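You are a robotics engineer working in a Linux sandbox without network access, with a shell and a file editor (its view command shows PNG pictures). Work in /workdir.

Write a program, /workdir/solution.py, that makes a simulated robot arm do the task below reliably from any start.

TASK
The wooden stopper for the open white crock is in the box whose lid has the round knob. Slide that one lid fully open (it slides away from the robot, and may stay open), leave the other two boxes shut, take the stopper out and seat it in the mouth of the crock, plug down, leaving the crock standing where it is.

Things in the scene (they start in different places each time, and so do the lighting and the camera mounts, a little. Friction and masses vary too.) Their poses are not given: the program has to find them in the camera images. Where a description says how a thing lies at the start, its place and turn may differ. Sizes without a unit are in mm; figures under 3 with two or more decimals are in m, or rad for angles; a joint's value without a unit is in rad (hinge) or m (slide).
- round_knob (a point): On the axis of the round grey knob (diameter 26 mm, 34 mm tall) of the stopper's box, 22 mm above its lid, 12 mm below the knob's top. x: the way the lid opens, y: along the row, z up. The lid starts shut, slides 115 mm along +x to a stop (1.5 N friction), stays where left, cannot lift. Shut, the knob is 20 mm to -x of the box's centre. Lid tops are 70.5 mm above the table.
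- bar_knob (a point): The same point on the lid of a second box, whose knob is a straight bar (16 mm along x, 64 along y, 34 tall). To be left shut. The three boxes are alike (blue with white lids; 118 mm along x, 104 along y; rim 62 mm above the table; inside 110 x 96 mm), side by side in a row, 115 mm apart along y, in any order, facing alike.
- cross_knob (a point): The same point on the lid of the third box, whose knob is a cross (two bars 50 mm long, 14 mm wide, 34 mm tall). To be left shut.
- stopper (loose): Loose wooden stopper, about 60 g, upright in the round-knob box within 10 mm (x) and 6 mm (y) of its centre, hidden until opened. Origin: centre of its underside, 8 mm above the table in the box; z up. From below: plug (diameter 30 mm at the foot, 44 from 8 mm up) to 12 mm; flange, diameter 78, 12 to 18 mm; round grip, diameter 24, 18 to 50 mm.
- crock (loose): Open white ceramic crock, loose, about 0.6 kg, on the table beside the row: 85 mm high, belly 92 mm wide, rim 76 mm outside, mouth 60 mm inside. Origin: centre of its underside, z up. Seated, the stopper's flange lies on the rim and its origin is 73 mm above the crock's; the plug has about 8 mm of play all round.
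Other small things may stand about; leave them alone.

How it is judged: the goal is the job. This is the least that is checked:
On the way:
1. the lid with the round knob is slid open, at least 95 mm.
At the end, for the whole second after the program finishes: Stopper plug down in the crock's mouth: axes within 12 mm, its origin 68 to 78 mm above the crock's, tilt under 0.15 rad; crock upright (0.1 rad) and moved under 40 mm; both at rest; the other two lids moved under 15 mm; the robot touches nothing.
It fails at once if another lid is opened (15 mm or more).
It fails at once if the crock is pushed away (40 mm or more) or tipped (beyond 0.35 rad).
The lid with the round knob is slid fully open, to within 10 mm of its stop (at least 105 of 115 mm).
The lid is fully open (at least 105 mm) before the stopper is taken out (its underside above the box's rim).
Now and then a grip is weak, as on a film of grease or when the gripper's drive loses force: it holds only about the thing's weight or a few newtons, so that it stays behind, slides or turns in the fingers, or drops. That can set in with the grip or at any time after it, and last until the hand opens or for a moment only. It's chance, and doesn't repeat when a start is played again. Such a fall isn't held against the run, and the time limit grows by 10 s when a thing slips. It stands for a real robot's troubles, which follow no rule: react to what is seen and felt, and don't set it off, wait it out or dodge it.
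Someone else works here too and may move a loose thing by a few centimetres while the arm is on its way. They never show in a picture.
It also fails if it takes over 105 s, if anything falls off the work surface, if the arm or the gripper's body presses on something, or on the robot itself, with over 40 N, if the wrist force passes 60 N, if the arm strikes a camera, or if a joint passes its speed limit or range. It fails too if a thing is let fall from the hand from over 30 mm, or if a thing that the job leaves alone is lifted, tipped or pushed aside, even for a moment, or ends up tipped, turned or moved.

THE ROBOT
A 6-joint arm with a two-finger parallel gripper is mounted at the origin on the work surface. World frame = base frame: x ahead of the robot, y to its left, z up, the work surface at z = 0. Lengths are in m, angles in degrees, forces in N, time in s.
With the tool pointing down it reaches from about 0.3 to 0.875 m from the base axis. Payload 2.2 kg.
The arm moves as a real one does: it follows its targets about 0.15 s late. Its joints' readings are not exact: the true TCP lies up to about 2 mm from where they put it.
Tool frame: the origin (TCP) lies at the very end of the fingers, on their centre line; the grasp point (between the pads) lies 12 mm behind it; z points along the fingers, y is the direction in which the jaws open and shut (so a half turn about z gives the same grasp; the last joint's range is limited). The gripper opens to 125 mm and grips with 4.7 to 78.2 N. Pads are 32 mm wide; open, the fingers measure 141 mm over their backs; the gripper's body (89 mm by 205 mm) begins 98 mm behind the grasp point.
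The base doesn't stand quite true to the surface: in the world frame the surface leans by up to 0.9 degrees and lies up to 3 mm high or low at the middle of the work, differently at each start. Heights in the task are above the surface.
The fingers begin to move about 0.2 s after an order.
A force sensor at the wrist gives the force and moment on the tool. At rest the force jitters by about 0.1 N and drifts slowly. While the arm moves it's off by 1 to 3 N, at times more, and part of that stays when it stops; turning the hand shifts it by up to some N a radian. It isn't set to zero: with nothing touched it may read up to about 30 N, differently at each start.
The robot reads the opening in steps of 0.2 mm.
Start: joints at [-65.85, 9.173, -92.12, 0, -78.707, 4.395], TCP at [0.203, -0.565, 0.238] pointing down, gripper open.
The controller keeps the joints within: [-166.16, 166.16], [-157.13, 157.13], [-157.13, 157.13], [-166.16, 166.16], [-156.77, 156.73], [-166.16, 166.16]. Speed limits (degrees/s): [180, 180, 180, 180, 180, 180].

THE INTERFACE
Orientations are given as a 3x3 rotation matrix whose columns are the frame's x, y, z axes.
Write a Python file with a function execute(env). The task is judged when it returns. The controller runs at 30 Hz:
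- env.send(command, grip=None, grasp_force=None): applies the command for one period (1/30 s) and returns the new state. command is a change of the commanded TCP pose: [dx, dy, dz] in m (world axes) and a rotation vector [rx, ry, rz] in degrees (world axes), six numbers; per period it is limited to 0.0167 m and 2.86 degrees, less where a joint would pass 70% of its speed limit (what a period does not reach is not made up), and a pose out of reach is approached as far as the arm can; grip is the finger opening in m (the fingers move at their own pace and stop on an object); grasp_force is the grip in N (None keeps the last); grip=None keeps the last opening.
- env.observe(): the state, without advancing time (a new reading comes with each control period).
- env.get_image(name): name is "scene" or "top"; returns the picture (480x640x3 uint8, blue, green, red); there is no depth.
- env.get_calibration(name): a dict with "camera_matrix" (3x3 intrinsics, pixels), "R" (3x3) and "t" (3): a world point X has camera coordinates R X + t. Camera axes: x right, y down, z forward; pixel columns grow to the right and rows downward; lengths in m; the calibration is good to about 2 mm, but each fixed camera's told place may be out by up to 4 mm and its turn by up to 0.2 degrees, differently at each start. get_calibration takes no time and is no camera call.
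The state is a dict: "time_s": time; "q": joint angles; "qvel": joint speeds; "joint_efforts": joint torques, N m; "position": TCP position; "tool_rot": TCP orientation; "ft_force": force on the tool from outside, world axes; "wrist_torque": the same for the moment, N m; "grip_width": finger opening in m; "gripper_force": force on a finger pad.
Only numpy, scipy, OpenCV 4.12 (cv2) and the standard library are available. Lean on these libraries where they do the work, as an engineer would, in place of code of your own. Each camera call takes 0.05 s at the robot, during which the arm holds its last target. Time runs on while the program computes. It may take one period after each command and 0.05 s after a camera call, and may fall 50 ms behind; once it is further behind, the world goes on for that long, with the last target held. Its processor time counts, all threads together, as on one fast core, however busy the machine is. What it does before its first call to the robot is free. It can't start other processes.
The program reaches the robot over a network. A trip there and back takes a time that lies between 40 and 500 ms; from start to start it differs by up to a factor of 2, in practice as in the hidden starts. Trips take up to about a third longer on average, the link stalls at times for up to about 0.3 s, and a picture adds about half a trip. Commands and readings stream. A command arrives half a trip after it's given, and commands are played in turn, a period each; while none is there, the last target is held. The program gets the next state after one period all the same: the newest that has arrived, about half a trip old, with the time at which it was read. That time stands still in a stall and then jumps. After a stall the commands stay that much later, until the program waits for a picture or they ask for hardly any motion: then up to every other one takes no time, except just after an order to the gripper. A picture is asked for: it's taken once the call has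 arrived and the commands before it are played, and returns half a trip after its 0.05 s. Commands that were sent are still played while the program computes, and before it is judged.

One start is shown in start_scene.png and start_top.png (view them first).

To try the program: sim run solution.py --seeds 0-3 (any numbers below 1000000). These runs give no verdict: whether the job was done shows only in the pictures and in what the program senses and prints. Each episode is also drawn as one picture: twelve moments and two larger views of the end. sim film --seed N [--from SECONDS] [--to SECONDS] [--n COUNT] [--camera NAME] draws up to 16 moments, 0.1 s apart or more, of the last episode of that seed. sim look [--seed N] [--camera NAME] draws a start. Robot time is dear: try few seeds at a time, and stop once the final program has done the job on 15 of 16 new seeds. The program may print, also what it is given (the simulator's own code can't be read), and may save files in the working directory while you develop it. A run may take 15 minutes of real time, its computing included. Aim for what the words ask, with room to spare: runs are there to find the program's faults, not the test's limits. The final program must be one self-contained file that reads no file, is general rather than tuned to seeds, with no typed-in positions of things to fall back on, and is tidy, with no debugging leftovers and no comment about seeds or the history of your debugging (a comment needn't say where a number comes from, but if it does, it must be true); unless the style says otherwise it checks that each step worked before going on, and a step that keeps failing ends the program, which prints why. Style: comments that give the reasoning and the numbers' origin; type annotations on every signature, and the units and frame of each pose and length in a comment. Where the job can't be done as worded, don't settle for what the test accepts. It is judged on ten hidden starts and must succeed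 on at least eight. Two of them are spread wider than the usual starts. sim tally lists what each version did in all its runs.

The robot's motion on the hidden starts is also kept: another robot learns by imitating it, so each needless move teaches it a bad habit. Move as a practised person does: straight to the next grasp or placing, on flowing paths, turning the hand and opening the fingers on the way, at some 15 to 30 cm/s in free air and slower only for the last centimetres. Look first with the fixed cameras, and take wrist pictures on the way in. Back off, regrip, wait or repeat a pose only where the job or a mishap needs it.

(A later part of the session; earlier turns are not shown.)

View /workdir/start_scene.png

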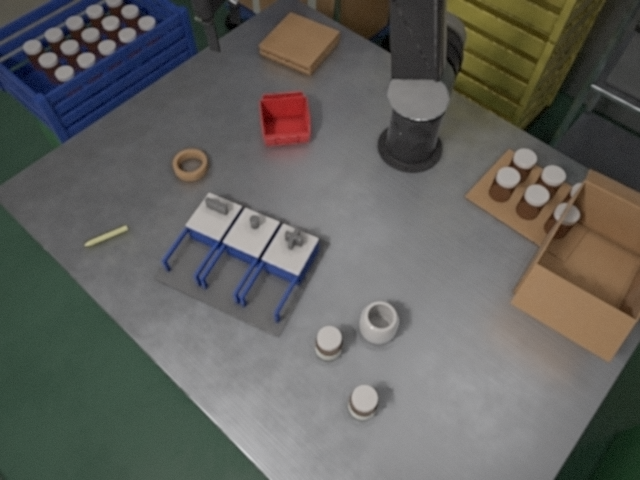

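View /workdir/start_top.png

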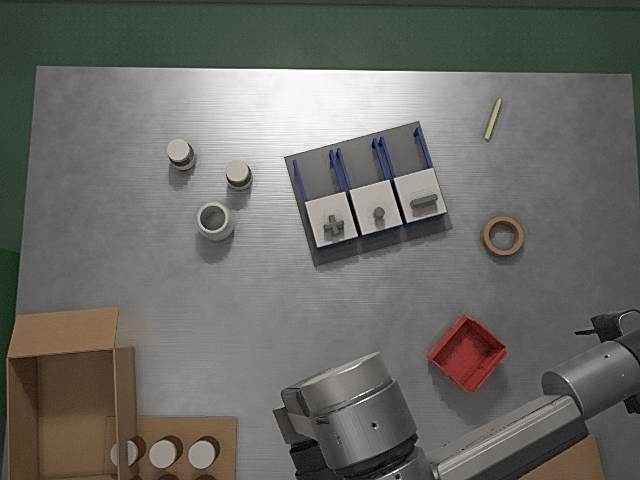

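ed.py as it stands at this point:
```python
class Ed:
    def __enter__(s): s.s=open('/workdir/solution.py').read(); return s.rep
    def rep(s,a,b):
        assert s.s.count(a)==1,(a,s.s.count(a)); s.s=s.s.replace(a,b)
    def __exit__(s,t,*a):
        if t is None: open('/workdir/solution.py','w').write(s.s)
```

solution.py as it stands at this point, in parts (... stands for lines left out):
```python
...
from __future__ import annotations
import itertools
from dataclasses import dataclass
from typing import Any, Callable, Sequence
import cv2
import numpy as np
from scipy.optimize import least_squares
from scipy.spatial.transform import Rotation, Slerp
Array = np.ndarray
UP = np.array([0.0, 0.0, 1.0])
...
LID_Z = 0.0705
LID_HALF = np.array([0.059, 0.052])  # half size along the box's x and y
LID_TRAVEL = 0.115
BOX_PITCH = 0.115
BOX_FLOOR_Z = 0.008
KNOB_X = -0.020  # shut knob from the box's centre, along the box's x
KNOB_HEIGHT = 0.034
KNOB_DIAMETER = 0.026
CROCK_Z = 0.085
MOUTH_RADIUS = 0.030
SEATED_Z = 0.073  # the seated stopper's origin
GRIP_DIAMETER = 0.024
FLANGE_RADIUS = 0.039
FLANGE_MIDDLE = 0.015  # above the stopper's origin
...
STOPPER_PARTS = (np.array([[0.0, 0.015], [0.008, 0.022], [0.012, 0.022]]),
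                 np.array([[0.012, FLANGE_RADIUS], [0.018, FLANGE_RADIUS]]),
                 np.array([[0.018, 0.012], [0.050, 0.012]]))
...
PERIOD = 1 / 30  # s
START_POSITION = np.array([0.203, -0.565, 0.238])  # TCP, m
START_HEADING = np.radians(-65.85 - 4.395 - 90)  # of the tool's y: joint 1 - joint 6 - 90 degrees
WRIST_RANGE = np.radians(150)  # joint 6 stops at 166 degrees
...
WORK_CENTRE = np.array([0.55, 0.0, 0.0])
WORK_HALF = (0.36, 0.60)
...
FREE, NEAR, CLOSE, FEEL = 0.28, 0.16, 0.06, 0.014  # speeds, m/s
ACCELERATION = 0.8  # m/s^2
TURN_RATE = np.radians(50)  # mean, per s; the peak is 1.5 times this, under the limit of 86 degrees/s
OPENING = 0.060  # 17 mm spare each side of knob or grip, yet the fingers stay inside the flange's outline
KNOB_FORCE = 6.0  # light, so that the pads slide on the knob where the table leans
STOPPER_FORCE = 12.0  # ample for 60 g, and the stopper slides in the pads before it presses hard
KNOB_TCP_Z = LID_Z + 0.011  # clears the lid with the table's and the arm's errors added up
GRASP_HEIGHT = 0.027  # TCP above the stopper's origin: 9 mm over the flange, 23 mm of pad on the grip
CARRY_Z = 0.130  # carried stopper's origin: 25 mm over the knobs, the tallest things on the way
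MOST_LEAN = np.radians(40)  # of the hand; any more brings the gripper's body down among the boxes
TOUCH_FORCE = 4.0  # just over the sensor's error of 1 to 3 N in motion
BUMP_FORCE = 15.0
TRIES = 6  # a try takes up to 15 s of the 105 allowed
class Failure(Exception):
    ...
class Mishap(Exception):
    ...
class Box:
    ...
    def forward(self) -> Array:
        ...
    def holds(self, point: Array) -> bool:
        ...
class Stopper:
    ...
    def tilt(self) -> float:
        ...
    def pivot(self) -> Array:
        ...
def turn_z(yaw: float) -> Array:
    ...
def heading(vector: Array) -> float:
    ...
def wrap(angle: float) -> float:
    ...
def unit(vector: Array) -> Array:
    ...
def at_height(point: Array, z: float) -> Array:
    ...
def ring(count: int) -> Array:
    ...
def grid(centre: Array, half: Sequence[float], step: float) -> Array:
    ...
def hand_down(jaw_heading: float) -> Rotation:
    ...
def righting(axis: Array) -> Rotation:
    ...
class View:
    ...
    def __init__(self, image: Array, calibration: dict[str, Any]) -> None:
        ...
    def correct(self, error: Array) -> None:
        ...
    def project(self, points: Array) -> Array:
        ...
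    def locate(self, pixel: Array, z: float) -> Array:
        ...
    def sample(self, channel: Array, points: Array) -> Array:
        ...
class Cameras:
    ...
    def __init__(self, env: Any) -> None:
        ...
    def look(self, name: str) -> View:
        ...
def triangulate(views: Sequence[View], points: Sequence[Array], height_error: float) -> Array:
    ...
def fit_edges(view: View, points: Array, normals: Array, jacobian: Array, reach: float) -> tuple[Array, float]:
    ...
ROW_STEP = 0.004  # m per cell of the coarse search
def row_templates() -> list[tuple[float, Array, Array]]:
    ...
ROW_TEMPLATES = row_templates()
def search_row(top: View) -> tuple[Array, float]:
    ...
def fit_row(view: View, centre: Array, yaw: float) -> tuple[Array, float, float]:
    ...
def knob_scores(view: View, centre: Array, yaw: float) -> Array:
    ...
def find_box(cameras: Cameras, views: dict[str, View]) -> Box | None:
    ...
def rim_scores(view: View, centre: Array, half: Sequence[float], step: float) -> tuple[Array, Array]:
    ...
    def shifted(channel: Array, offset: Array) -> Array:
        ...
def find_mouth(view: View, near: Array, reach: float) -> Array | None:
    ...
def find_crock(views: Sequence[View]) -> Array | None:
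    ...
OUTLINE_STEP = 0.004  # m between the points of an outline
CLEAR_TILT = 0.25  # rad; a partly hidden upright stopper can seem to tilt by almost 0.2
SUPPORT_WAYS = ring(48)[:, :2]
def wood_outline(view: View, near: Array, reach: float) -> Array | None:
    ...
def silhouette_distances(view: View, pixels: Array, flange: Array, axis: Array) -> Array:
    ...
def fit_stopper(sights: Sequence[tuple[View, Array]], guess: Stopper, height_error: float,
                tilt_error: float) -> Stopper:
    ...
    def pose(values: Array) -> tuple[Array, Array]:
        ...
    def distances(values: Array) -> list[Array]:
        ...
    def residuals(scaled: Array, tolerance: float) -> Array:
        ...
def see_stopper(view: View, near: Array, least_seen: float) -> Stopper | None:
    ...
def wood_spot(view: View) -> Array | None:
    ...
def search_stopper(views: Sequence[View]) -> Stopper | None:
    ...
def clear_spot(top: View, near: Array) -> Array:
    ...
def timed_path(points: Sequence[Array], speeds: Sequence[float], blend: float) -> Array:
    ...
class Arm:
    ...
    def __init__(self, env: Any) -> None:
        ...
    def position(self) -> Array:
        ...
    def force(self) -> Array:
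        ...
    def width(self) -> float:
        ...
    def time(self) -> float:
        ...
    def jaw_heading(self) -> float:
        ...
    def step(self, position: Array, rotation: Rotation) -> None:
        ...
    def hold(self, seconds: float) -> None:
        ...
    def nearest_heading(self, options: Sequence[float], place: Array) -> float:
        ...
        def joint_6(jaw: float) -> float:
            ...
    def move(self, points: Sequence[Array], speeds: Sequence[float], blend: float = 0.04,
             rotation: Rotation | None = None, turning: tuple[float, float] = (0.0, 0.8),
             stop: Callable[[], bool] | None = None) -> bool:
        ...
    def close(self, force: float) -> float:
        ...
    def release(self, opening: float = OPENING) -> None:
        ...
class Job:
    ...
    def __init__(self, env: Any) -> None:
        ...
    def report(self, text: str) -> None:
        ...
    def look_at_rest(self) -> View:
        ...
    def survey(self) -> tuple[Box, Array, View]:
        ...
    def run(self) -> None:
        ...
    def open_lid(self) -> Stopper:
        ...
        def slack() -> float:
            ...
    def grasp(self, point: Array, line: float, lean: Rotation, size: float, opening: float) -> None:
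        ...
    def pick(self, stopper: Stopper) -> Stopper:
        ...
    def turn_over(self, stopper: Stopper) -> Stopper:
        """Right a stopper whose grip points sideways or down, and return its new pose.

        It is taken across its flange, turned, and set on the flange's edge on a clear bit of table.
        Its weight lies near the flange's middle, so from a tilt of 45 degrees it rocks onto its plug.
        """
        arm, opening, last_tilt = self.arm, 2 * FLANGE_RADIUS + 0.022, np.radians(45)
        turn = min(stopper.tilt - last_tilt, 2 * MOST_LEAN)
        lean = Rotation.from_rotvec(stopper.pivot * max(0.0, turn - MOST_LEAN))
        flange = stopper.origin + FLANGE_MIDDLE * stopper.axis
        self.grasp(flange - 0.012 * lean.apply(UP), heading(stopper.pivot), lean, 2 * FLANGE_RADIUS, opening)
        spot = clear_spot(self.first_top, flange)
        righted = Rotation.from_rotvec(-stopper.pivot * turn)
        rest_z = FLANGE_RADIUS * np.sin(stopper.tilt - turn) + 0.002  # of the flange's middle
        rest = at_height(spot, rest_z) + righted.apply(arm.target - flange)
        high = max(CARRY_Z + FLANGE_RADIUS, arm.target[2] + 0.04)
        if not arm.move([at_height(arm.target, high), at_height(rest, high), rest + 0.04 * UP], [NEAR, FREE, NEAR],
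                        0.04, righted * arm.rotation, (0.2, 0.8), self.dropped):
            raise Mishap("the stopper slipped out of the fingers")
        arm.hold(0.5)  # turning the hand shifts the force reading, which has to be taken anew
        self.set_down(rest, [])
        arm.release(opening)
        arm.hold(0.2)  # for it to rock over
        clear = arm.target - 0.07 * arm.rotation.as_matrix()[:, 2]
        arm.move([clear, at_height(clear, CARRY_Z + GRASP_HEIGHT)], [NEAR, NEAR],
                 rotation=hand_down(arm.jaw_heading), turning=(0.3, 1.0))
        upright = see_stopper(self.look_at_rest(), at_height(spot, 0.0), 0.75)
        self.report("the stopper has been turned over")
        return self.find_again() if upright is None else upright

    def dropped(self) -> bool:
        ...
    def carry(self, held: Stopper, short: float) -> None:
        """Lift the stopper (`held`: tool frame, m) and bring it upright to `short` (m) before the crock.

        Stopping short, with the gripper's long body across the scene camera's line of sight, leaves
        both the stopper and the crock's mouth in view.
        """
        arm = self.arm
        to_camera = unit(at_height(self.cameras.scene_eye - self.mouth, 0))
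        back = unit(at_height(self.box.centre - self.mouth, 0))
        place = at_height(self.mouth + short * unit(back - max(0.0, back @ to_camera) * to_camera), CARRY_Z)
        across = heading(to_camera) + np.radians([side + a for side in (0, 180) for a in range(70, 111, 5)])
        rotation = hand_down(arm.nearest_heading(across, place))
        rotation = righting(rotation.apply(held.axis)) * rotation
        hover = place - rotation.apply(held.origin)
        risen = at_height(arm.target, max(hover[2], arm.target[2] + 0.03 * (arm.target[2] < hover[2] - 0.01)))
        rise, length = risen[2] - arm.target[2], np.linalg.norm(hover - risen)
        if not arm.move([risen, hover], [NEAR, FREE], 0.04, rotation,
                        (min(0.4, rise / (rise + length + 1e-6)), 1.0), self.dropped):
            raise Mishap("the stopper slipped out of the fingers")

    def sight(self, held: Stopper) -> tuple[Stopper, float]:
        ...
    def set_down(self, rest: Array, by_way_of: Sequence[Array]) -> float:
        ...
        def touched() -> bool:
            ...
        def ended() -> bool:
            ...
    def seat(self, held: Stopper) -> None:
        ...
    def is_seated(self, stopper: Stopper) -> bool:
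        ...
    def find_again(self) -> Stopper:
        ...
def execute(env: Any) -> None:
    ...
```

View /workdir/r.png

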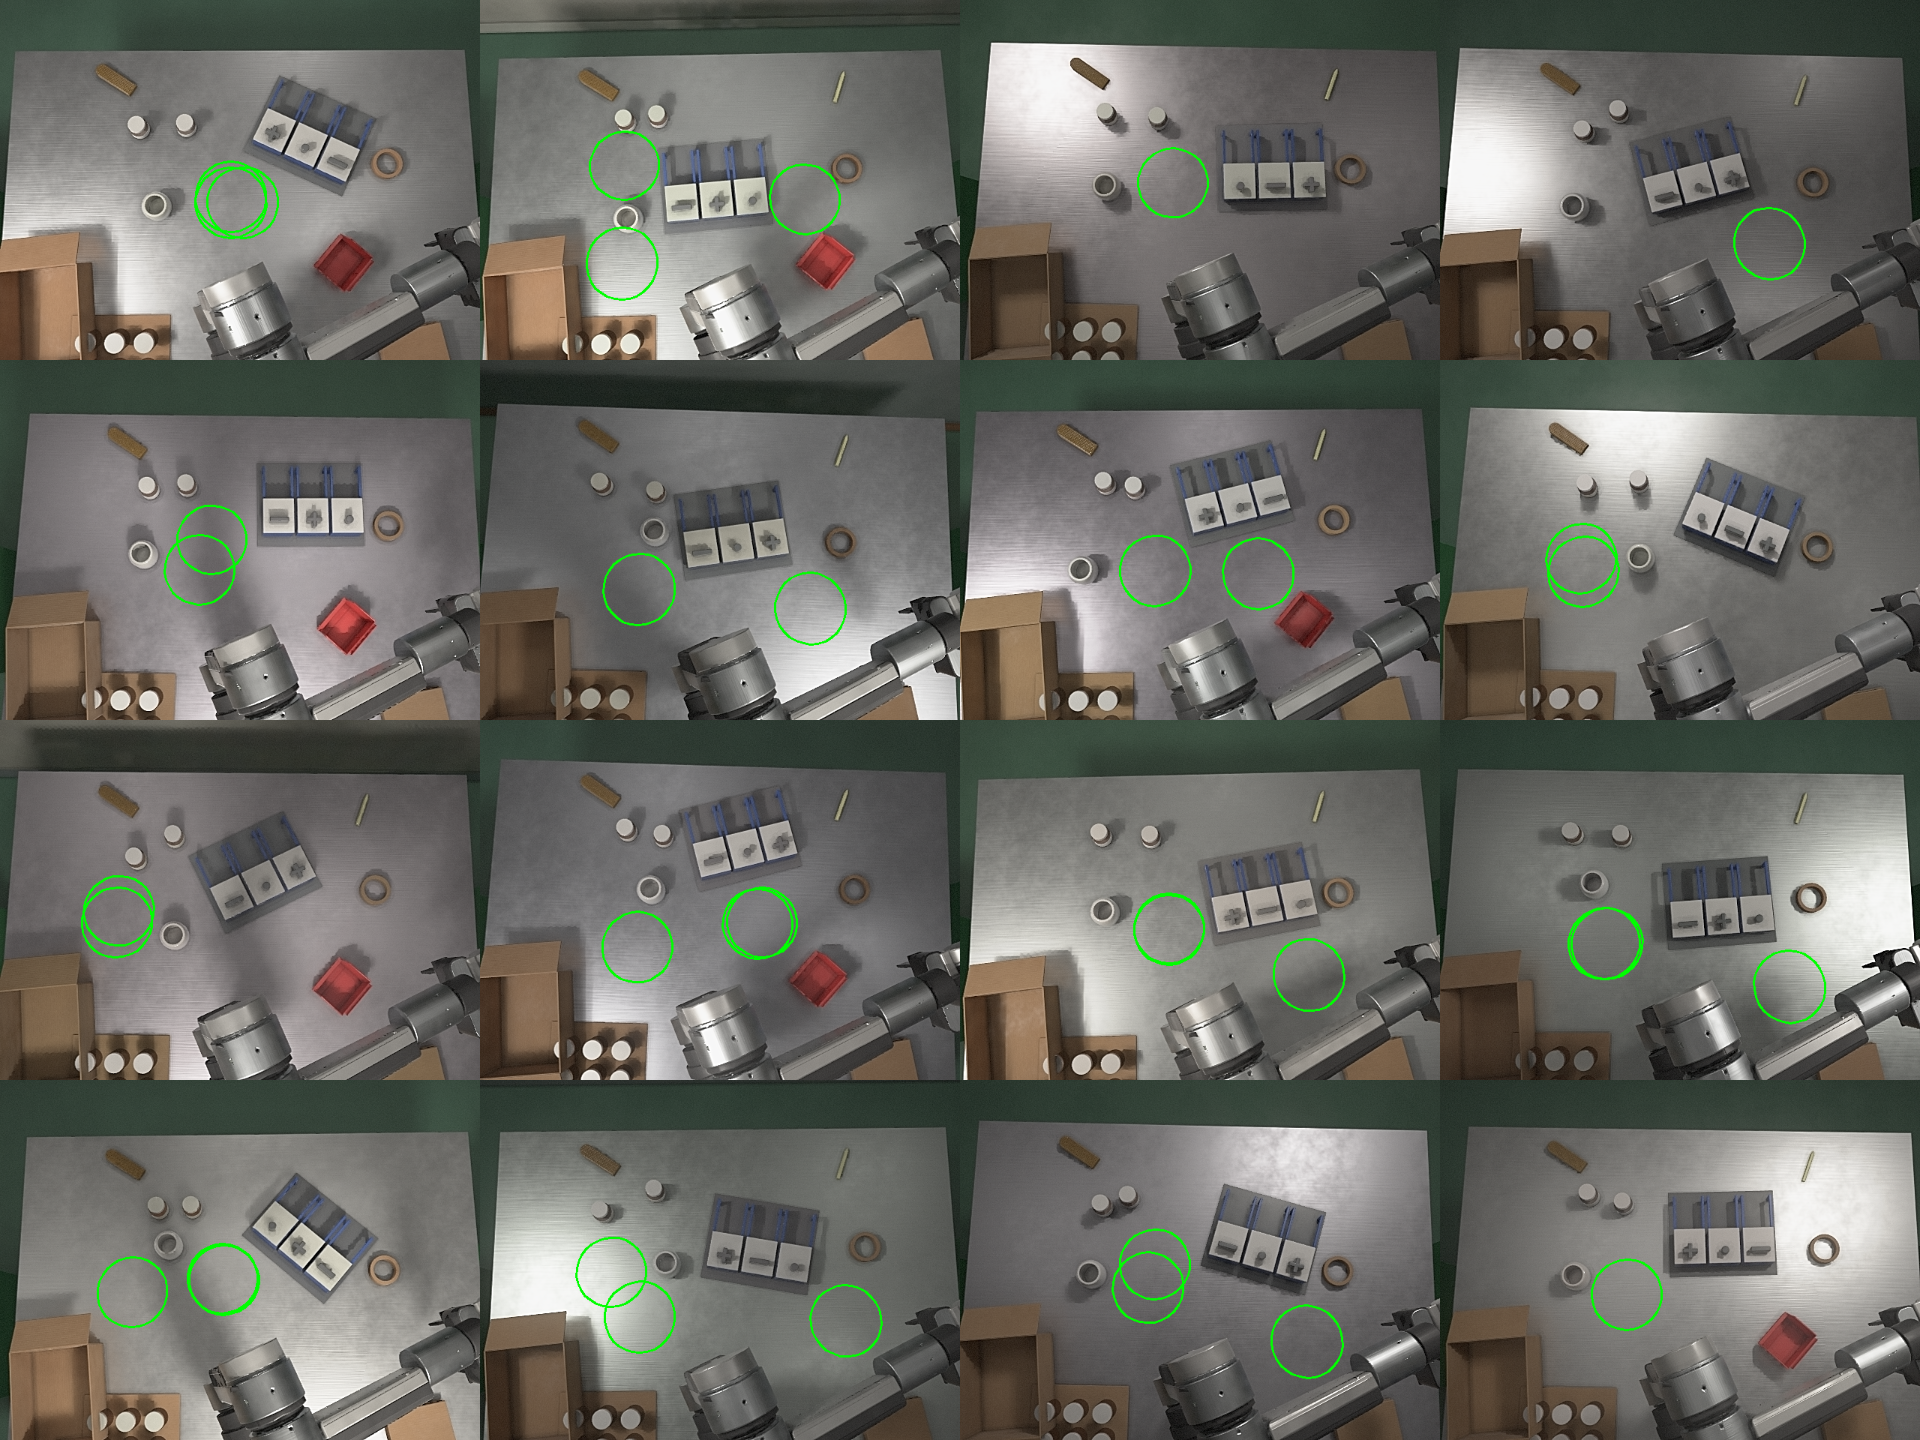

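```bash
cd /workdir; python3 - <<'E'
from ed import Ed
with Ed() as rep:
    rep('''        righted = Rotation.from_rotvec(-stopper.pivot * turn)
''','''        swing = Rotation.from_rotvec((heading(spot) - heading(flange)) * UP)  # with the base, sparing joint 6
        righted = swing * Rotation.from_rotvec(-stopper.pivot * turn)
''')
    rep('''        back = unit(at_height(self.box.centre - self.mouth, 0))
''','''        back = at_height(arm.target - self.mouth, 0)
        back = unit(back if np.linalg.norm(back) > 0.05 else at_height(self.box.centre - self.mouth, 0))
''')
E
cat >> drophook.py <<'E'
DIST=[0.15,0.16,0.175,0.19,0.205,0.22]
_survey=Job.survey
def survey(self):
    b,m,t=_survey(self); a=(m[0]*1e6)%(2*np.pi); print('FAKE shift dir',int(np.degrees(a)))
    return b,m-0.04*turn_z(a)[:,0],t
Job.survey=survey
E
cat solution.py drophook.py wrap_body.py > devdrop.py; sim run devdrop.py --seeds 10-15
```

```text
seed 10: ran (23.51 s, 0.49 s of it while the program computed)
  peaks (forces smoothed over 0.04 s; joint_speed as a share of its limit): {'wrist_N': 18.37, 'joint_speed': 0.48}
  printed:
    FAKE shift dir 34
      6.9 s  the lid is at its stop, slid 115 mm
          seen 0.47      see [-9.3, 0.4, 0.0]
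      9.4 s  the stopper is gripped
    INJECT 0.19
     12.2 s  the stopper slipped out of the fingers
          see None
          search Stopper(origin=array([0.45437184, 0.02410928, 0.00280387]), axis=array([ 0.01029557, -0.08395511,  0.99641635]), seen=np.float64(0.7019141079950256), cost=np.float64(60.70055518833783))
     16.2 s  the stopper is gripped
          seen 0.72      see [-4.2, -4.8, 0.0]
     20.6 s  the mouth was 38 mm from where it was last seen; touched +4 mm from the seat's height
          seen 0.93      see [-0.2, 1.3, 0.0]
     22.0 s  the stopper is seated
    log 10
seed 11: ran (25.24 s, 0.1 s of it while the program computed)
  peaks (forces smoothed over 0.04 s; joint_speed as a share of its limit): {'wrist_N': 19.4, 'joint_speed': 0.38}
  printed:
    FAKE shift dir 223
      7.4 s  the lid is at its stop, slid 115 mm
          seen 0.51      see [5.0, -5.2, -0.0]
      9.9 s  the stopper is gripped
    INJECT 0.22
     13.3 s  the stopper slipped out of the fingers
          see None
          search Stopper(origin=array([ 0.59778079,  0.07003267, -0.0006154 ]), axis=array([-0.02490674, -0.0221388 ,  0.99944461]), seen=np.float64(0.8651499470636362), cost=np.float64(47.61781888401933))
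     17.3 s  the stopper is gripped
          seen 0.65      see [-3.1, -5.6, 0.0]
     22.2 s  the mouth was 40 mm from where it was last seen; touched +1 mm from the seat's height
          seen 0.93      see [3.2, 2.9, 0.0]
     23.8 s  the stopper is seated
    log 12
seed 12: ran (23.31 s, 0.53 s of it while the program computed)
  peaks (forces smoothed over 0.04 s; joint_speed as a share of its limit): {'wrist_N': 19.6, 'joint_speed': 0.23}
  printed:
    FAKE shift dir 57
      6.2 s  the lid is at its stop, slid 114 mm
          seen 0.44      see [4.3, -6.3, -0.0]
      8.7 s  the stopper is gripped
    INJECT 0.15
     10.8 s  the stopper slipped out of the fingers
          seen 0.78      see [0.6, 51.0, -0.0]
          search Stopper(origin=array([ 0.46555681, -0.15654411,  0.07431015]), axis=array([-0.01610377, -0.03361915,  0.99930497]), seen=np.float64(0.7345612758087477), cost=np.float64(34.80118987857422))
     15.2 s  the stopper is gripped
          seen 0.80      see [-0.2, -0.4, 0.0]
     20.4 s  the mouth was 39 mm from where it was last seen; touched +2 mm from the seat's height
          seen 0.96      see [1.6, 1.4, -0.0]
     21.8 s  the stopper is seated
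    log 11
seed 13: ran (38.97 s, 0.72 s of it while the program computed)
  peaks (forces smoothed over 0.04 s; joint_speed as a share of its limit): {'wrist_N': 27.92, 'joint_speed': 0.7}
  printed:
    FAKE shift dir 23
      6.4 s  the lid is at its stop, slid 115 mm
          seen 0.41      see [3.3, -5.0, -0.0]
      9.0 s  the stopper is gripped
    INJECT 0.22
     11.2 s  the stopper slipped out of the fingers
          see None
          search None
          see None
          search Stopper(origin=array([0.33471848, 0.01443592, 0.04654311]), axis=array([-0.18700827, -0.74532153, -0.63994041]), seen=np.float64(0.7508848597156088), cost=np.float64(27.304732908666367))
          seen 1.01      see [-3.0, -3.2, 0.0]
     27.9 s  the stopper has been turned over
     29.9 s  the stopper is gripped
          seen 0.77      see [-9.4, -7.5, 0.0]
     35.9 s  the mouth was 39 mm from where it was last seen; touched -1 mm from the seat's height
          seen 0.85      see [3.7, 0.1, 0.0]
     37.5 s  the stopper is seated
    log 13
seed 14: ran (22.39 s, 0.16 s of it while the program computed)
  peaks (forces smoothed over 0.04 s; joint_speed as a share of its limit): {'wrist_N': 13.4, 'joint_speed': 0.31}
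  printed:
    FAKE shift dir 305
      6.3 s  the lid is at its stop, slid 115 mm
          seen 0.49      see [5.8, -9.0, -0.0]
      8.7 s  the stopper is gripped
    INJECT 0.16
     10.8 s  the stopper slipped out of the fingers
          see None
          search None
          see None
          search None
          see None
          search None
          see None
          search None
    Stopped: cannot find the stopper
    log 14
seed 15: ran (36.03 s, 0.68 s of it while the program computed)
  peaks (forces smoothed over 0.04 s; joint_speed as a share of its limit): {'wrist_N': 13.17, 'joint_speed': 0.7}
  printed:
    FAKE shift dir 176
      6.6 s  the lid is at its stop, slid 115 mm
          seen 0.59      see [-1.7, 3.2, -0.0]
      9.4 s  the stopper is gripped
    INJECT 0.205
     11.8 s  the stopper slipped out of the fingers
          see None
          search Stopper(origin=array([0.58515179, 0.13205661, 0.04780091]), axis=array([-0.4139601 , -0.6305593 , -0.65653028]), seen=np.float64(0.6529433562744424), cost=np.float64(28.41973407196138))
          seen 0.82      see [-10.5, 19.4, -0.0]
     26.4 s  the stopper has been turned over
     28.6 s  the stopper is gripped
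          seen 0.67      see [-27.0, 11.0, -0.0]
     33.1 s  the mouth was 42 mm from where it was last seen; touched +6 mm from the seat's height
          seen 0.85      see [-1.1, 1.2, 0.0]
     34.6 s  the stopper is seated
    log 15
seed 10 drawn, picture: /workdir/pics/film_33_10.png
seed 11 drawn, picture: /workdir/pics/film_33_11.png
seed 12 drawn, picture: /workdir/pics/film_33_12.png
seed 13 drawn, picture: /workdir/pics/film_33_13.png
seed 14 drawn, picture: /workdir/pics/film_33_14.png
seed 15 drawn, picture: /workdir/pics/film_33_15.png
6 run
```

View /workdir/pics/film_33_14.png

View /workdir/pics/film_33_15.png

```bash
cd /workdir; python3 -c "
import pickle,numpy as np
np.set_printoptions(precision=0,suppress=True,linewidth=200)
for k,a,b in ((15,12,31),(13,14,32)):
  log,pics=pickle.load(open(f'logs/l{k}.pkl','rb'));f0=log[0][2]['ft_force']
  for i,(p,o,s) in enumerate(log):
    if a<s['time_s']<b and i%12==0: print('%.1f'%s['time_s'],p*1e3,(s['position']-p)*1e3,s['q'],s['qvel'],s['ft_force']-f0,round(s['grip_width']*1e3))
"
```

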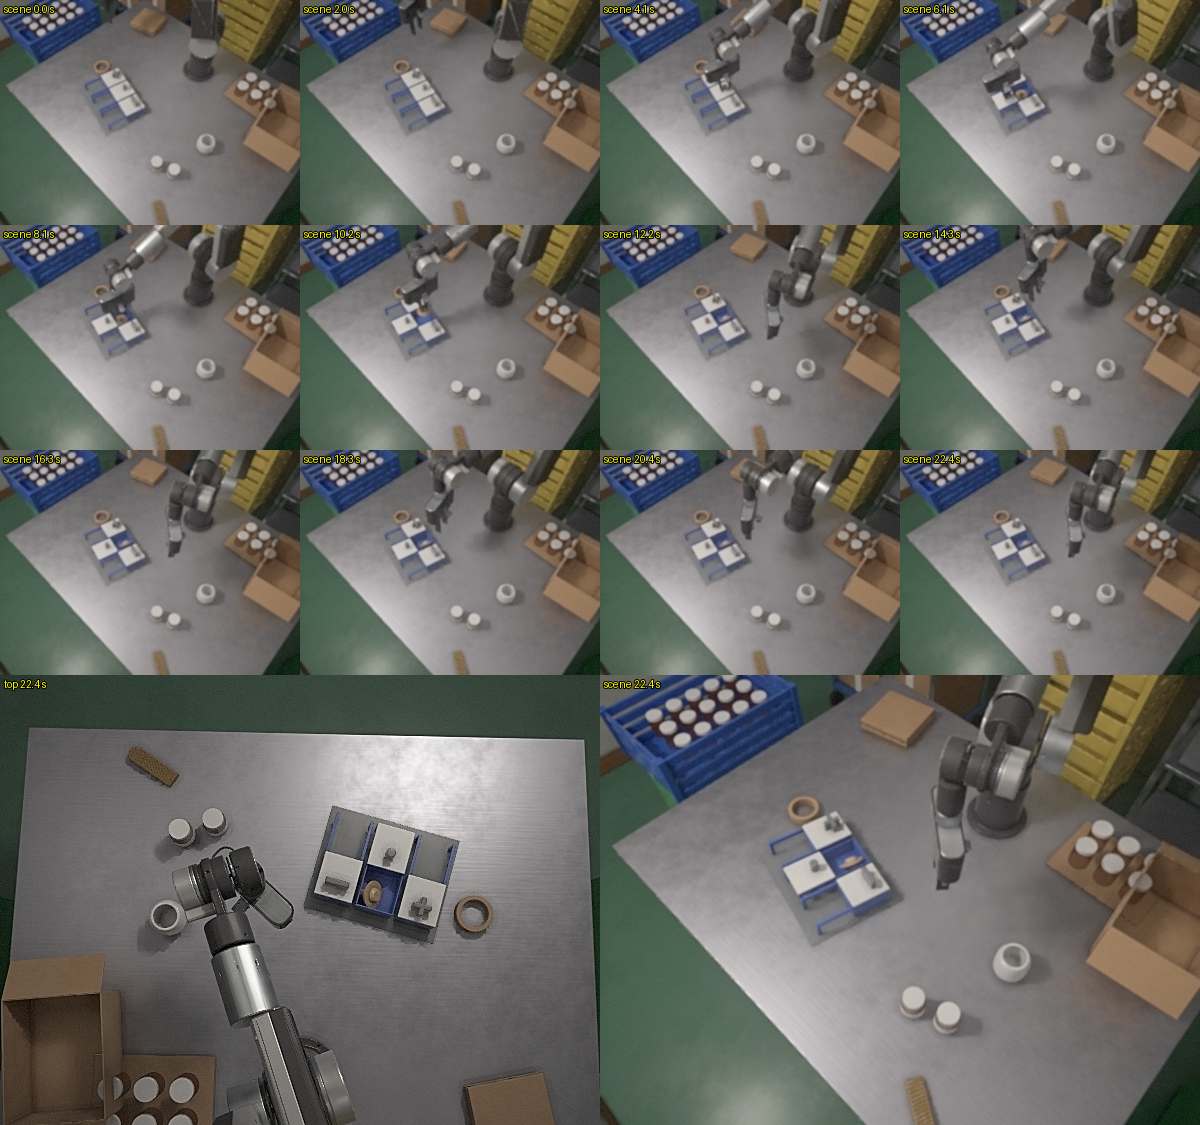

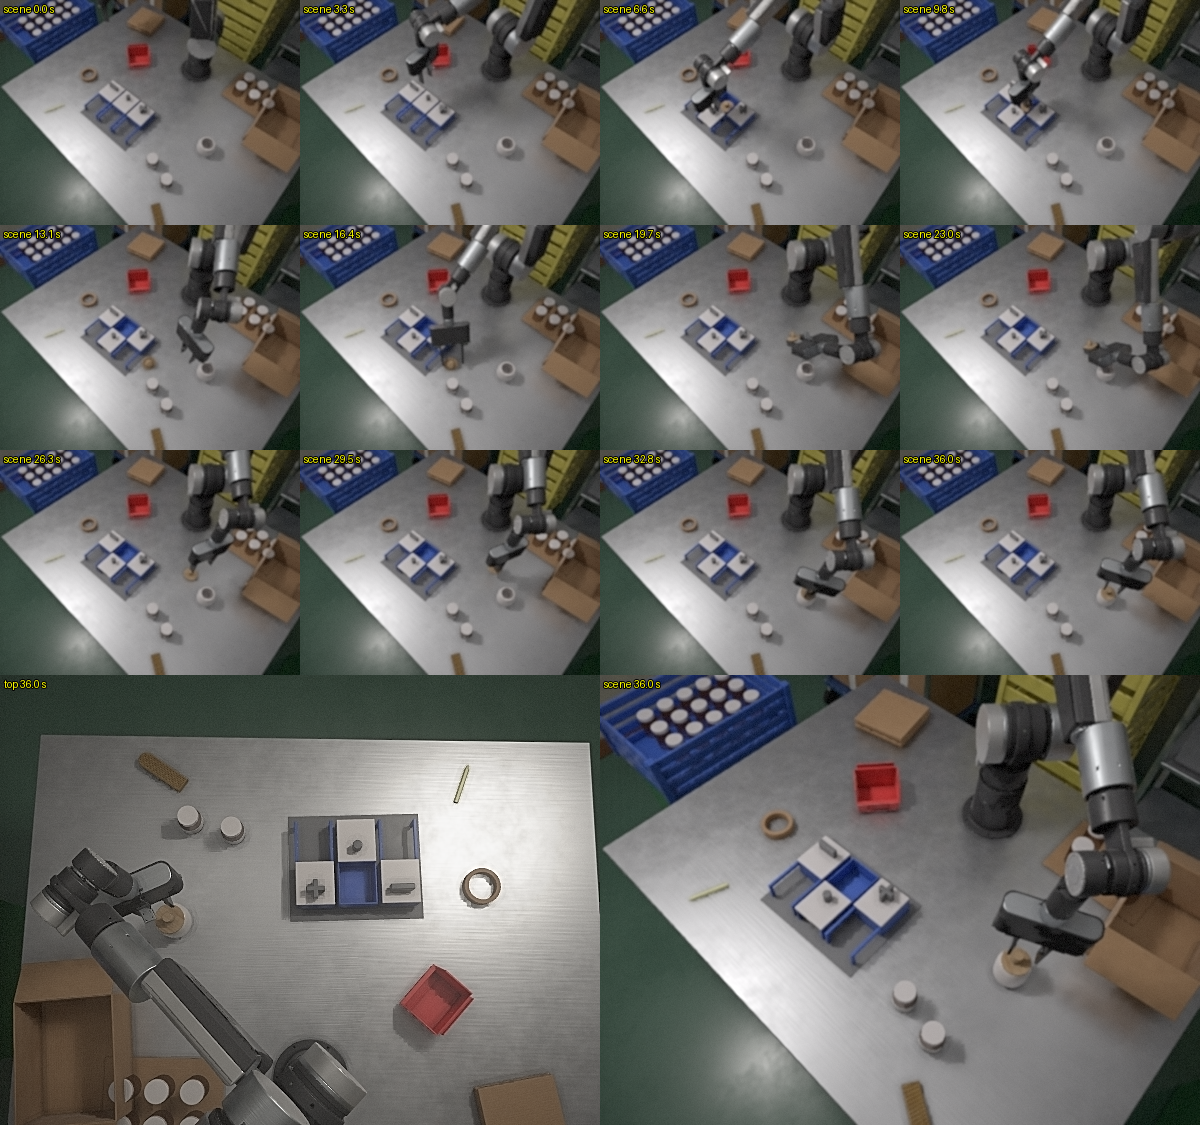

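```text
13.9 [476. 239. 152.] [-12.  32.   6.] [  35.    4. -107.   -0.  -69.   50.] [ 0.  0.  0. -0. -0. -0.] [-2. -0.  0.] 60
14.3 [506. 157. 138.] [-33.  93.  16.] [  33.   -1. -112.   -1.  -64.   41.] [-16. -25. -28.  -0.  28. -54.] [-1.  1.  1.] 99
14.7 [533.  82. 126.] [-34.  93.  17.] [  21.  -12. -124.    5.  -51.    5.] [ -39.  -18.  -20.   35.   27. -110.] [-2. -0.  1.] 100
15.1 [551.  79. 100.] [-31.  39.  34.] [   5.  -13. -128.   23.  -47.  -39.] [ -46.    7.   -0.   56.    0. -126.] [-2. -2.  0.] 100
15.5 [569. 107.  60.] [-31. -15.  53.] [  -8.   -7. -126.   41.  -49.  -80.] [ -8.  21.   5.  26.   0. -52.] [-3. -4.  1.] 100
15.9 [579. 122.  38.] [-22.  -2.  35.] [  -6.    1. -125.   47.  -44.  -87.] [ 9. 17.  4. 10. 13. -7.] [-2. -1. -1.] 100
16.3 [583. 129.  29.] [-14.  11.  16.] [  -3.    6. -124.   50.  -40.  -89.] [ 3.  6.  2.  5.  5. -3.] [-3. -1. -1.] 100
16.7 [583. 129.  29.] [-9. 20.  4.] [  -2.    8. -123.   52.  -39.  -90.] [ 1.  2.  1.  1.  1. -1.] [-3. -2. -1.] 100
17.1 [583. 129.  39.] [-8. 20. -6.] [  -2.    8. -123.   52.  -39.  -90.] [-0.  0. -0.  0.  0. -0.] [-3. -2. -0.] 76
17.5 [583. 129.  99.] [ -9.  20. -65.] [  -2.    8. -123.   51.  -39.  -90.] [ 0. -6. -1. -7. -5.  9.] [-4. -3. -3.] 76
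17.9 [575. 132. 157.] [ -0.  18. -64.] [  -1.    1. -123.   45.  -43.  -81.] [  3. -16.   3. -19. -12.  26.] [-3. -2. -1.] 76
18.3 [496. 157. 169.] [ 74.  -6. -22.] [   6.   -4. -118.   27.  -49.  -61.] [ 36.  -7.  19. -75. -26.  75.] [-3. -2. -2.] 76
18.7 [395. 189. 169.] [110. -16.   2.] [  25.   -2. -112.   -2.  -66.  -32.] [ 56.  19.  14. -54. -52.  57.] [-1. -2. -0.] 76
19.1 [353. 203. 132.] [53.  4. 38.] [  45.   10. -104.  -14.  -87.  -17.] [ 40.  35.  18. -10. -47.  23.] [-3. -2. -1.] 76
19.5 [353. 203.  72.] [-5. 23. 71.] [ 54.  23. -99. -16. -97. -12.] [ 6. 22.  3. -0.  1.  6.] [-2. -2. -0.] 76
19.9 [353. 203.  63.] [-7. 22. 26.] [  55.   28. -100.  -16.  -93.  -10.] [-0. 13. -2.  0. 13.  4.] [-4. -2. -0.] 76
20.3 [353. 203.  56.] [-8. 21. 11.] [  55.   30. -100.  -16.  -91.   -9.] [ 0.  0. -0.  0.  0.  0.] [-3. -2.  1.] 76
20.7 [353. 203.  30.] [-7. 21. 32.] [  55.   30. -100.  -16.  -91.   -9.] [-0.  5.  0. -0.  6.  2.] [-3. -3.  2.] 76
21.1 [353. 203.  25.] [-9. 20. 11.] [  55.   33. -100.  -16.  -88.   -9.] [-0.  4. -0.  0.  3.  1.] [-3. -3. -1.] 76
21.5 [353. 203.  24.] [-8. 20.  5.] [  55.   33. -100.  -16.  -88.   -9.] [0. 1. 0. 0. 1. 0.] [-3. -2.  0.] 76
21.9 [353. 203.  22.] [-8. 21.  6.] [  55.   34. -100.  -16.  -88.   -8.] [ 0.  1.  0. -0.  1.  0.] [-3. -2.  1.] 76
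22.3 [353. 203.  20.] [-8. 20.  6.] [  55.   34. -100.  -16.  -87.   -8.] [-0.  0. -0. -0.  0.  0.] [-3. -3.  1.] 76
22.7 [353. 203.  17.] [-8. 21.  6.] [  55.   34. -100.  -16.  -87.   -8.] [-0.  0. -0. -0.  0.  0.] [-3. -3.  1.] 76
23.0 [353. 203.  15.] [-8. 20.  6.] [  55.   34. -100.  -16.  -87.   -8.] [0. 1. 0. 0. 0. 0.] [-3. -2.  0.] 76
23.5 [353. 203.  13.] [-8. 20.  6.] [  55.   35. -100.  -16.  -87.   -8.] [-0.  0.  0. -0.  0.  0.] [-3. -2.  1.] 76
23.9 [353. 203.  11.] [-8. 20.  6.] [  55.   35. -100.  -16.  -87.   -8.] [-0.  0. -0.  0.  1.  0.] [-2. -2.  4.] 76
24.3 [353. 203.  18.] [-8. 21. -3.] [  55.   35. -100.  -16.  -86.   -8.] [ 0.  1. -0.  0.  1. -0.] [-2. -2.  4.] 76
24.7 [355. 209.  26.] [-9. 14. -6.] [  55.   34. -100.  -16.  -87.   -8.] [ 0. -0.  0. -0. -2. -0.] [-2. -3.  1.] 78
25.1 [363. 242.  79.] [-19. -19. -55.] [  55.   34. -100.  -16.  -87.   -8.] [ 0. -0.  5.  1. -7. -1.] [-4. -4.  0.] 100
25.5 [364. 246. 141.] [-10.  15. -68.] [ 55.  29. -98. -14. -90. -10.] [ -4. -48. -22.   9.  21.  -9.] [-3. -1.  0.] 100
26.4 [364. 246. 157.] [-8. 21.  4.] [  46.   -8. -119.   -4.  -72.  -22.] [-0.  1. -0.  0.  1. -0.] [-3. -3.  0.] 100
26.8 [345. 230. 108.] [12. 37. 52.] [  46.   -8. -119.   -4.  -72.  -22.] [-0. -0. -1. -0.  1. -0.] [-2. -3.  1.] 100
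27.2 [344. 229.  50.] [-6. 21. 69.] [  46.   -9. -124.   -4.  -67.  -22.] [  1.   4. -13.  -0.  18.   2.] [-3. -3.  1.] 60
27.6 [344. 229.  27.] [-8. 20. 39.] [  46.   -5. -127.   -4.  -60.  -21.] [ 0. 13. -6. -1. 17.  1.] [-3. -3. -2.] 60
28.0 [344. 229.  27.] [-8. 20.  8.] [  46.   -2. -128.   -4.  -56.  -21.] [ 0.  4. -1. -0.  5.  0.] [-4. -3. -0.] 60
28.4 [344. 229.  27.] [-8. 21.  4.] [  46.   -2. -128.   -4.  -56.  -21.] [ 0.  0. -0.  0. -0.  0.] [-2. -3.  0.] 39
28.9 [344. 229.  58.] [ -8.  21. -27.] [  46.   -2. -128.   -4.  -56.  -21.] [ 0. -0.  0. -0. -0.  0.] [-3. -3.  3.] 21
29.2 [345. 230. 121.] [-10.  19. -71.] [  46.   -4. -128.   -4.  -58.  -21.] [  0. -15.   7.   1. -18.  -2.] [-3. -4. -1.] 21
29.6 [373. 269. 157.] [-37. -19. -47.] [  46.   -9. -125.   -4.  -66.  -21.] [  0. -11.   9.   1. -21.  11.] [-3. -3. -0.] 21
30.0 [409. 318. 157.] [-54. -41.   2.] [  46.   -6. -117.   -3.  -72.   -2.] [ 0. 31. 33.  4. -5. 70.] [-3. -2.  1.] 21
30.9 [419. 337. 155.] [-19.   2.   5.] [  46.    5. -105.   -1.  -73.   22.] [-0.  0.  0. -0. -0.  0.] [-3. -1.  0.] 21
15.8 [ 420. -159.  219.] [ 1. -0.  1.] [ -15.  -12. -115.   -0.  -77.  150.] [-0. -0. -0.  0.  0.  0.] [ 4.  2. -0.] 60
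16.2 [ 387. -130.  189.] [ 34. -29.  32.] [ -15.  -12. -115.    0.  -77.  150.] [-2. -1. -1.  3.  1. -8.] [ 5.  2. -0.] 60
16.5 [332. -82. 139.] [ 68. -59.  64.] [ -19.  -17. -120.    6.  -75.  135.] [-22. -23. -27.  32.   9. -74.] [3. 3. 1.] 99
17.0 [319. -48. 100.] [ 28. -49.  55.] [ -33.  -22. -131.   23.  -75.   94.] [ -39.    6.  -17.   38.  -12. -115.] [3. 0. 0.] 100
17.4 [327. -16.  61.] [ -9. -43.  50.] [ -43.  -12. -132.   33.  -78.   56.] [ -6.  36.   6.  14.  -1. -61.] [ 1. -1. -2.] 100
17.7 [332.   2.  38.] [ -6. -33.  38.] [ -41.   -4. -132.   36.  -76.   47.] [10.  7. -7.  7. 12. -4.] [ 1. -2. -1.] 100
18.1 [334.  11.  28.] [ -5. -17.  22.] [ -38.   -2. -134.   38.  -72.   46.] [ 7.  6. -4.  5. 10. -2.] [ 1. -1.  0.] 100
18.6 [334.  11.  28.] [-0. -2.  3.] [ -36.   -0. -135.   40.  -68.   45.] [ 3.  3. -1.  3.  5. -1.] [ 1. -2. -1.] 100
19.0 [334.  11.  29.] [ 0.  0. -1.] [ -36.    0. -135.   40.  -68.   45.] [-0.  0. -0.  0. -0.  0.] [ 0. -2. -1.] 76
19.4 [334.  11.  80.] [  0.   0. -51.] [ -36.    0. -135.   40.  -68.   45.] [ 0.  0. -0.  0.  0.  0.] [ 1. -2.  1.] 76
19.8 [334.  11. 138.] [ -0.   0. -75.] [ -36.   -5. -135.   39.  -72.   49.] [  1. -16.   1.  -2. -12.  11.] [ 0. -1.  0.] 76
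20.2 [327.  60. 169.] [  5. -48. -58.] [ -35.  -13. -134.   37.  -77.   54.] [ 11. -29.   1. -11. -11.  21.] [-2. -3. -0.] 76
20.6 [312. 160. 169.] [  17. -133.   -6.] [ -19.  -31. -136.   26.  -77.   71.] [ 81. -53. -12. -48.  14.  71.] [ 2. -2. -1.] 76
21.0 [298. 256. 168.] [  16. -149.    1.] [  27.  -40. -140.   -1.  -73.  111.] [124.  25.   5. -74.  -1. 107.] [1. 0. 1.] 76
21.4 [294. 283. 123.] [  7. -76.  46.] [  63.  -15. -129.  -20.  -79.  139.] [ 53.  73.  40. -25. -23.  33.] [-1.  1. -3.] 76
21.7 [294. 283.  68.] [ -1. -12.  80.] [  74.    5. -118.  -25.  -85.  145.] [10. 31.  9. -5.  1.  8.] [-1.  3. -3.] 76
22.2 [294. 283.  63.] [ 1. -4. 47.] [  75.   11. -118.  -26.  -81.  147.] [ 0. 13. -3. -1. 14.  7.] [ 0.  1. -3.] 76
22.6 [294. 283.  52.] [ 0. -7. 12.] [  75.   15. -119.  -27.  -77.  149.] [ 0.  2.  0. -0.  2.  1.] [-1.  2. -3.] 76
23.0 [294. 283.  29.] [ 1. -5. 32.] [  75.   15. -119.  -27.  -76.  149.] [-0.  5. -0. -1.  6.  3.] [-1.  2. -2.] 76
23.3 [294. 283.  25.] [ 0. -7. 12.] [  75.   18. -119.  -27.  -74.  151.] [-0.  6.  0. -1.  6.  3.] [-1.  1. -3.] 76
23.7 [294. 283.  22.] [ 0. -6.  6.] [  75.   19. -119.  -27.  -73.  151.] [ 0.  2. -0. -0.  1.  1.] [-1.  1. -3.] 76
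24.1 [294. 283.  18.] [ 0. -7.  6.] [  75.   19. -119.  -27.  -73.  151.] [-0.  0.  0.  0.  0.  0.] [-1.  1. -2.] 76
24.5 [294. 283.  15.] [ 1. -6.  5.] [  75.   20. -119.  -28.  -72.  152.] [ 0.  1. -0.  0.  2.  1.] [-1.  2.  1.] 76
24.9 [294. 283.  11.] [ 0. -6.  6.] [  75.   20. -119.  -28.  -72.  152.] [-0.  1. -0. -0.  1.  0.] [-1.  3.  0.] 76
25.4 [294. 283.  13.] [ 1. -6.  0.] [  75.   21. -119.  -28.  -72.  152.] [ 0.  1.  0. -0.  0.  0.] [-4.  5.  8.] 76
25.8 [294. 283.  15.] [ 1. -7. -2.] [  75.   21. -119.  -28.  -72.  152.] [-0. -0. -0.  0.  0. -0.] [-10.   9.  24.] 77
26.2 [282. 303.  42.] [ 13. -26. -28.] [  75.   20. -119.  -28.  -72.  152.] [-0. -0. -0. -1.  0. -0.] [-0.  2. -1.] 97
26.5 [271. 322. 100.] [ 20. -44. -79.] [  75.   20. -119.  -27.  -73.  152.] [  6.  -4.   8.   4. -11.  -2.] [ 0.  1. -3.] 100
26.9 [271. 322. 155.] [  3. -12. -90.] [  77.   15. -117.  -24.  -76.  148.] [-10. -42.  -8.  19.   4. -27.] [-2.  3. -2.] 100
28.0 [274. 315. 150.] [-4.  1.  7.] [  54.  -15. -124.    2.  -70.  114.] [-0.  0.  0.  0.  1. -0.] [ 0. -1. -0.] 100
28.4 [287. 287.  93.] [-14.  27.  62.] [  54.  -15. -124.    2.  -70.  114.] [-6.  0. -5.  0.  5. -6.] [ 0. -0.  1.] 98
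28.8 [287. 287.  44.] [ 1. -5. 64.] [  49.  -14. -129.    2.  -65.  110.] [-3. 11. -9.  1. 19. -4.] [-0. -1. -0.] 60
29.2 [287. 287.  27.] [ 0. -8. 25.] [  49.   -9. -131.    2.  -57.  109.] [-0.  9. -3.  0. 12. -0.] [ 0. -1. -1.] 60
29.6 [287. 287.  27.] [ 1. -7.  2.] [  49.   -6. -132.    2.  -54.  109.] [ 0.  4. -1.  0.  4. -0.] [ 0. -1. -1.] 60
30.0 [287. 287.  27.] [ 1. -6.  0.] [  49.   -6. -132.    2.  -54.  109.] [ 0. -0.  0.  0. -0.  0.] [ 0. -0. -0.] 23
30.4 [287. 287.  55.] [  1.  -6. -28.] [  49.   -6. -132.    2.  -54.  109.] [ 0. -0. -0. -0. -0. -0.] [ 0. -1.  4.] 23
30.8 [287. 287.  96.] [ -1.  -7. -51.] [  49.   -8. -131.    2.  -56.  109.] [ -0. -10.   4.   0. -13.   1.] [ 1. -1. -2.] 23
31.2 [290. 285. 137.] [ -2.  -4. -54.] [  49.  -12. -130.    2.  -61.  109.] [  0.  -9.   5.  -0. -14.   1.] [-0. -1. -2.] 23
31.6 [319. 263. 157.] [-31.  18. -31.] [  49.  -15. -127.    2.  -67.  105.] [ -2.  -6.   7.  -0. -14. -39.] [-0. -1. -1.] 23
```

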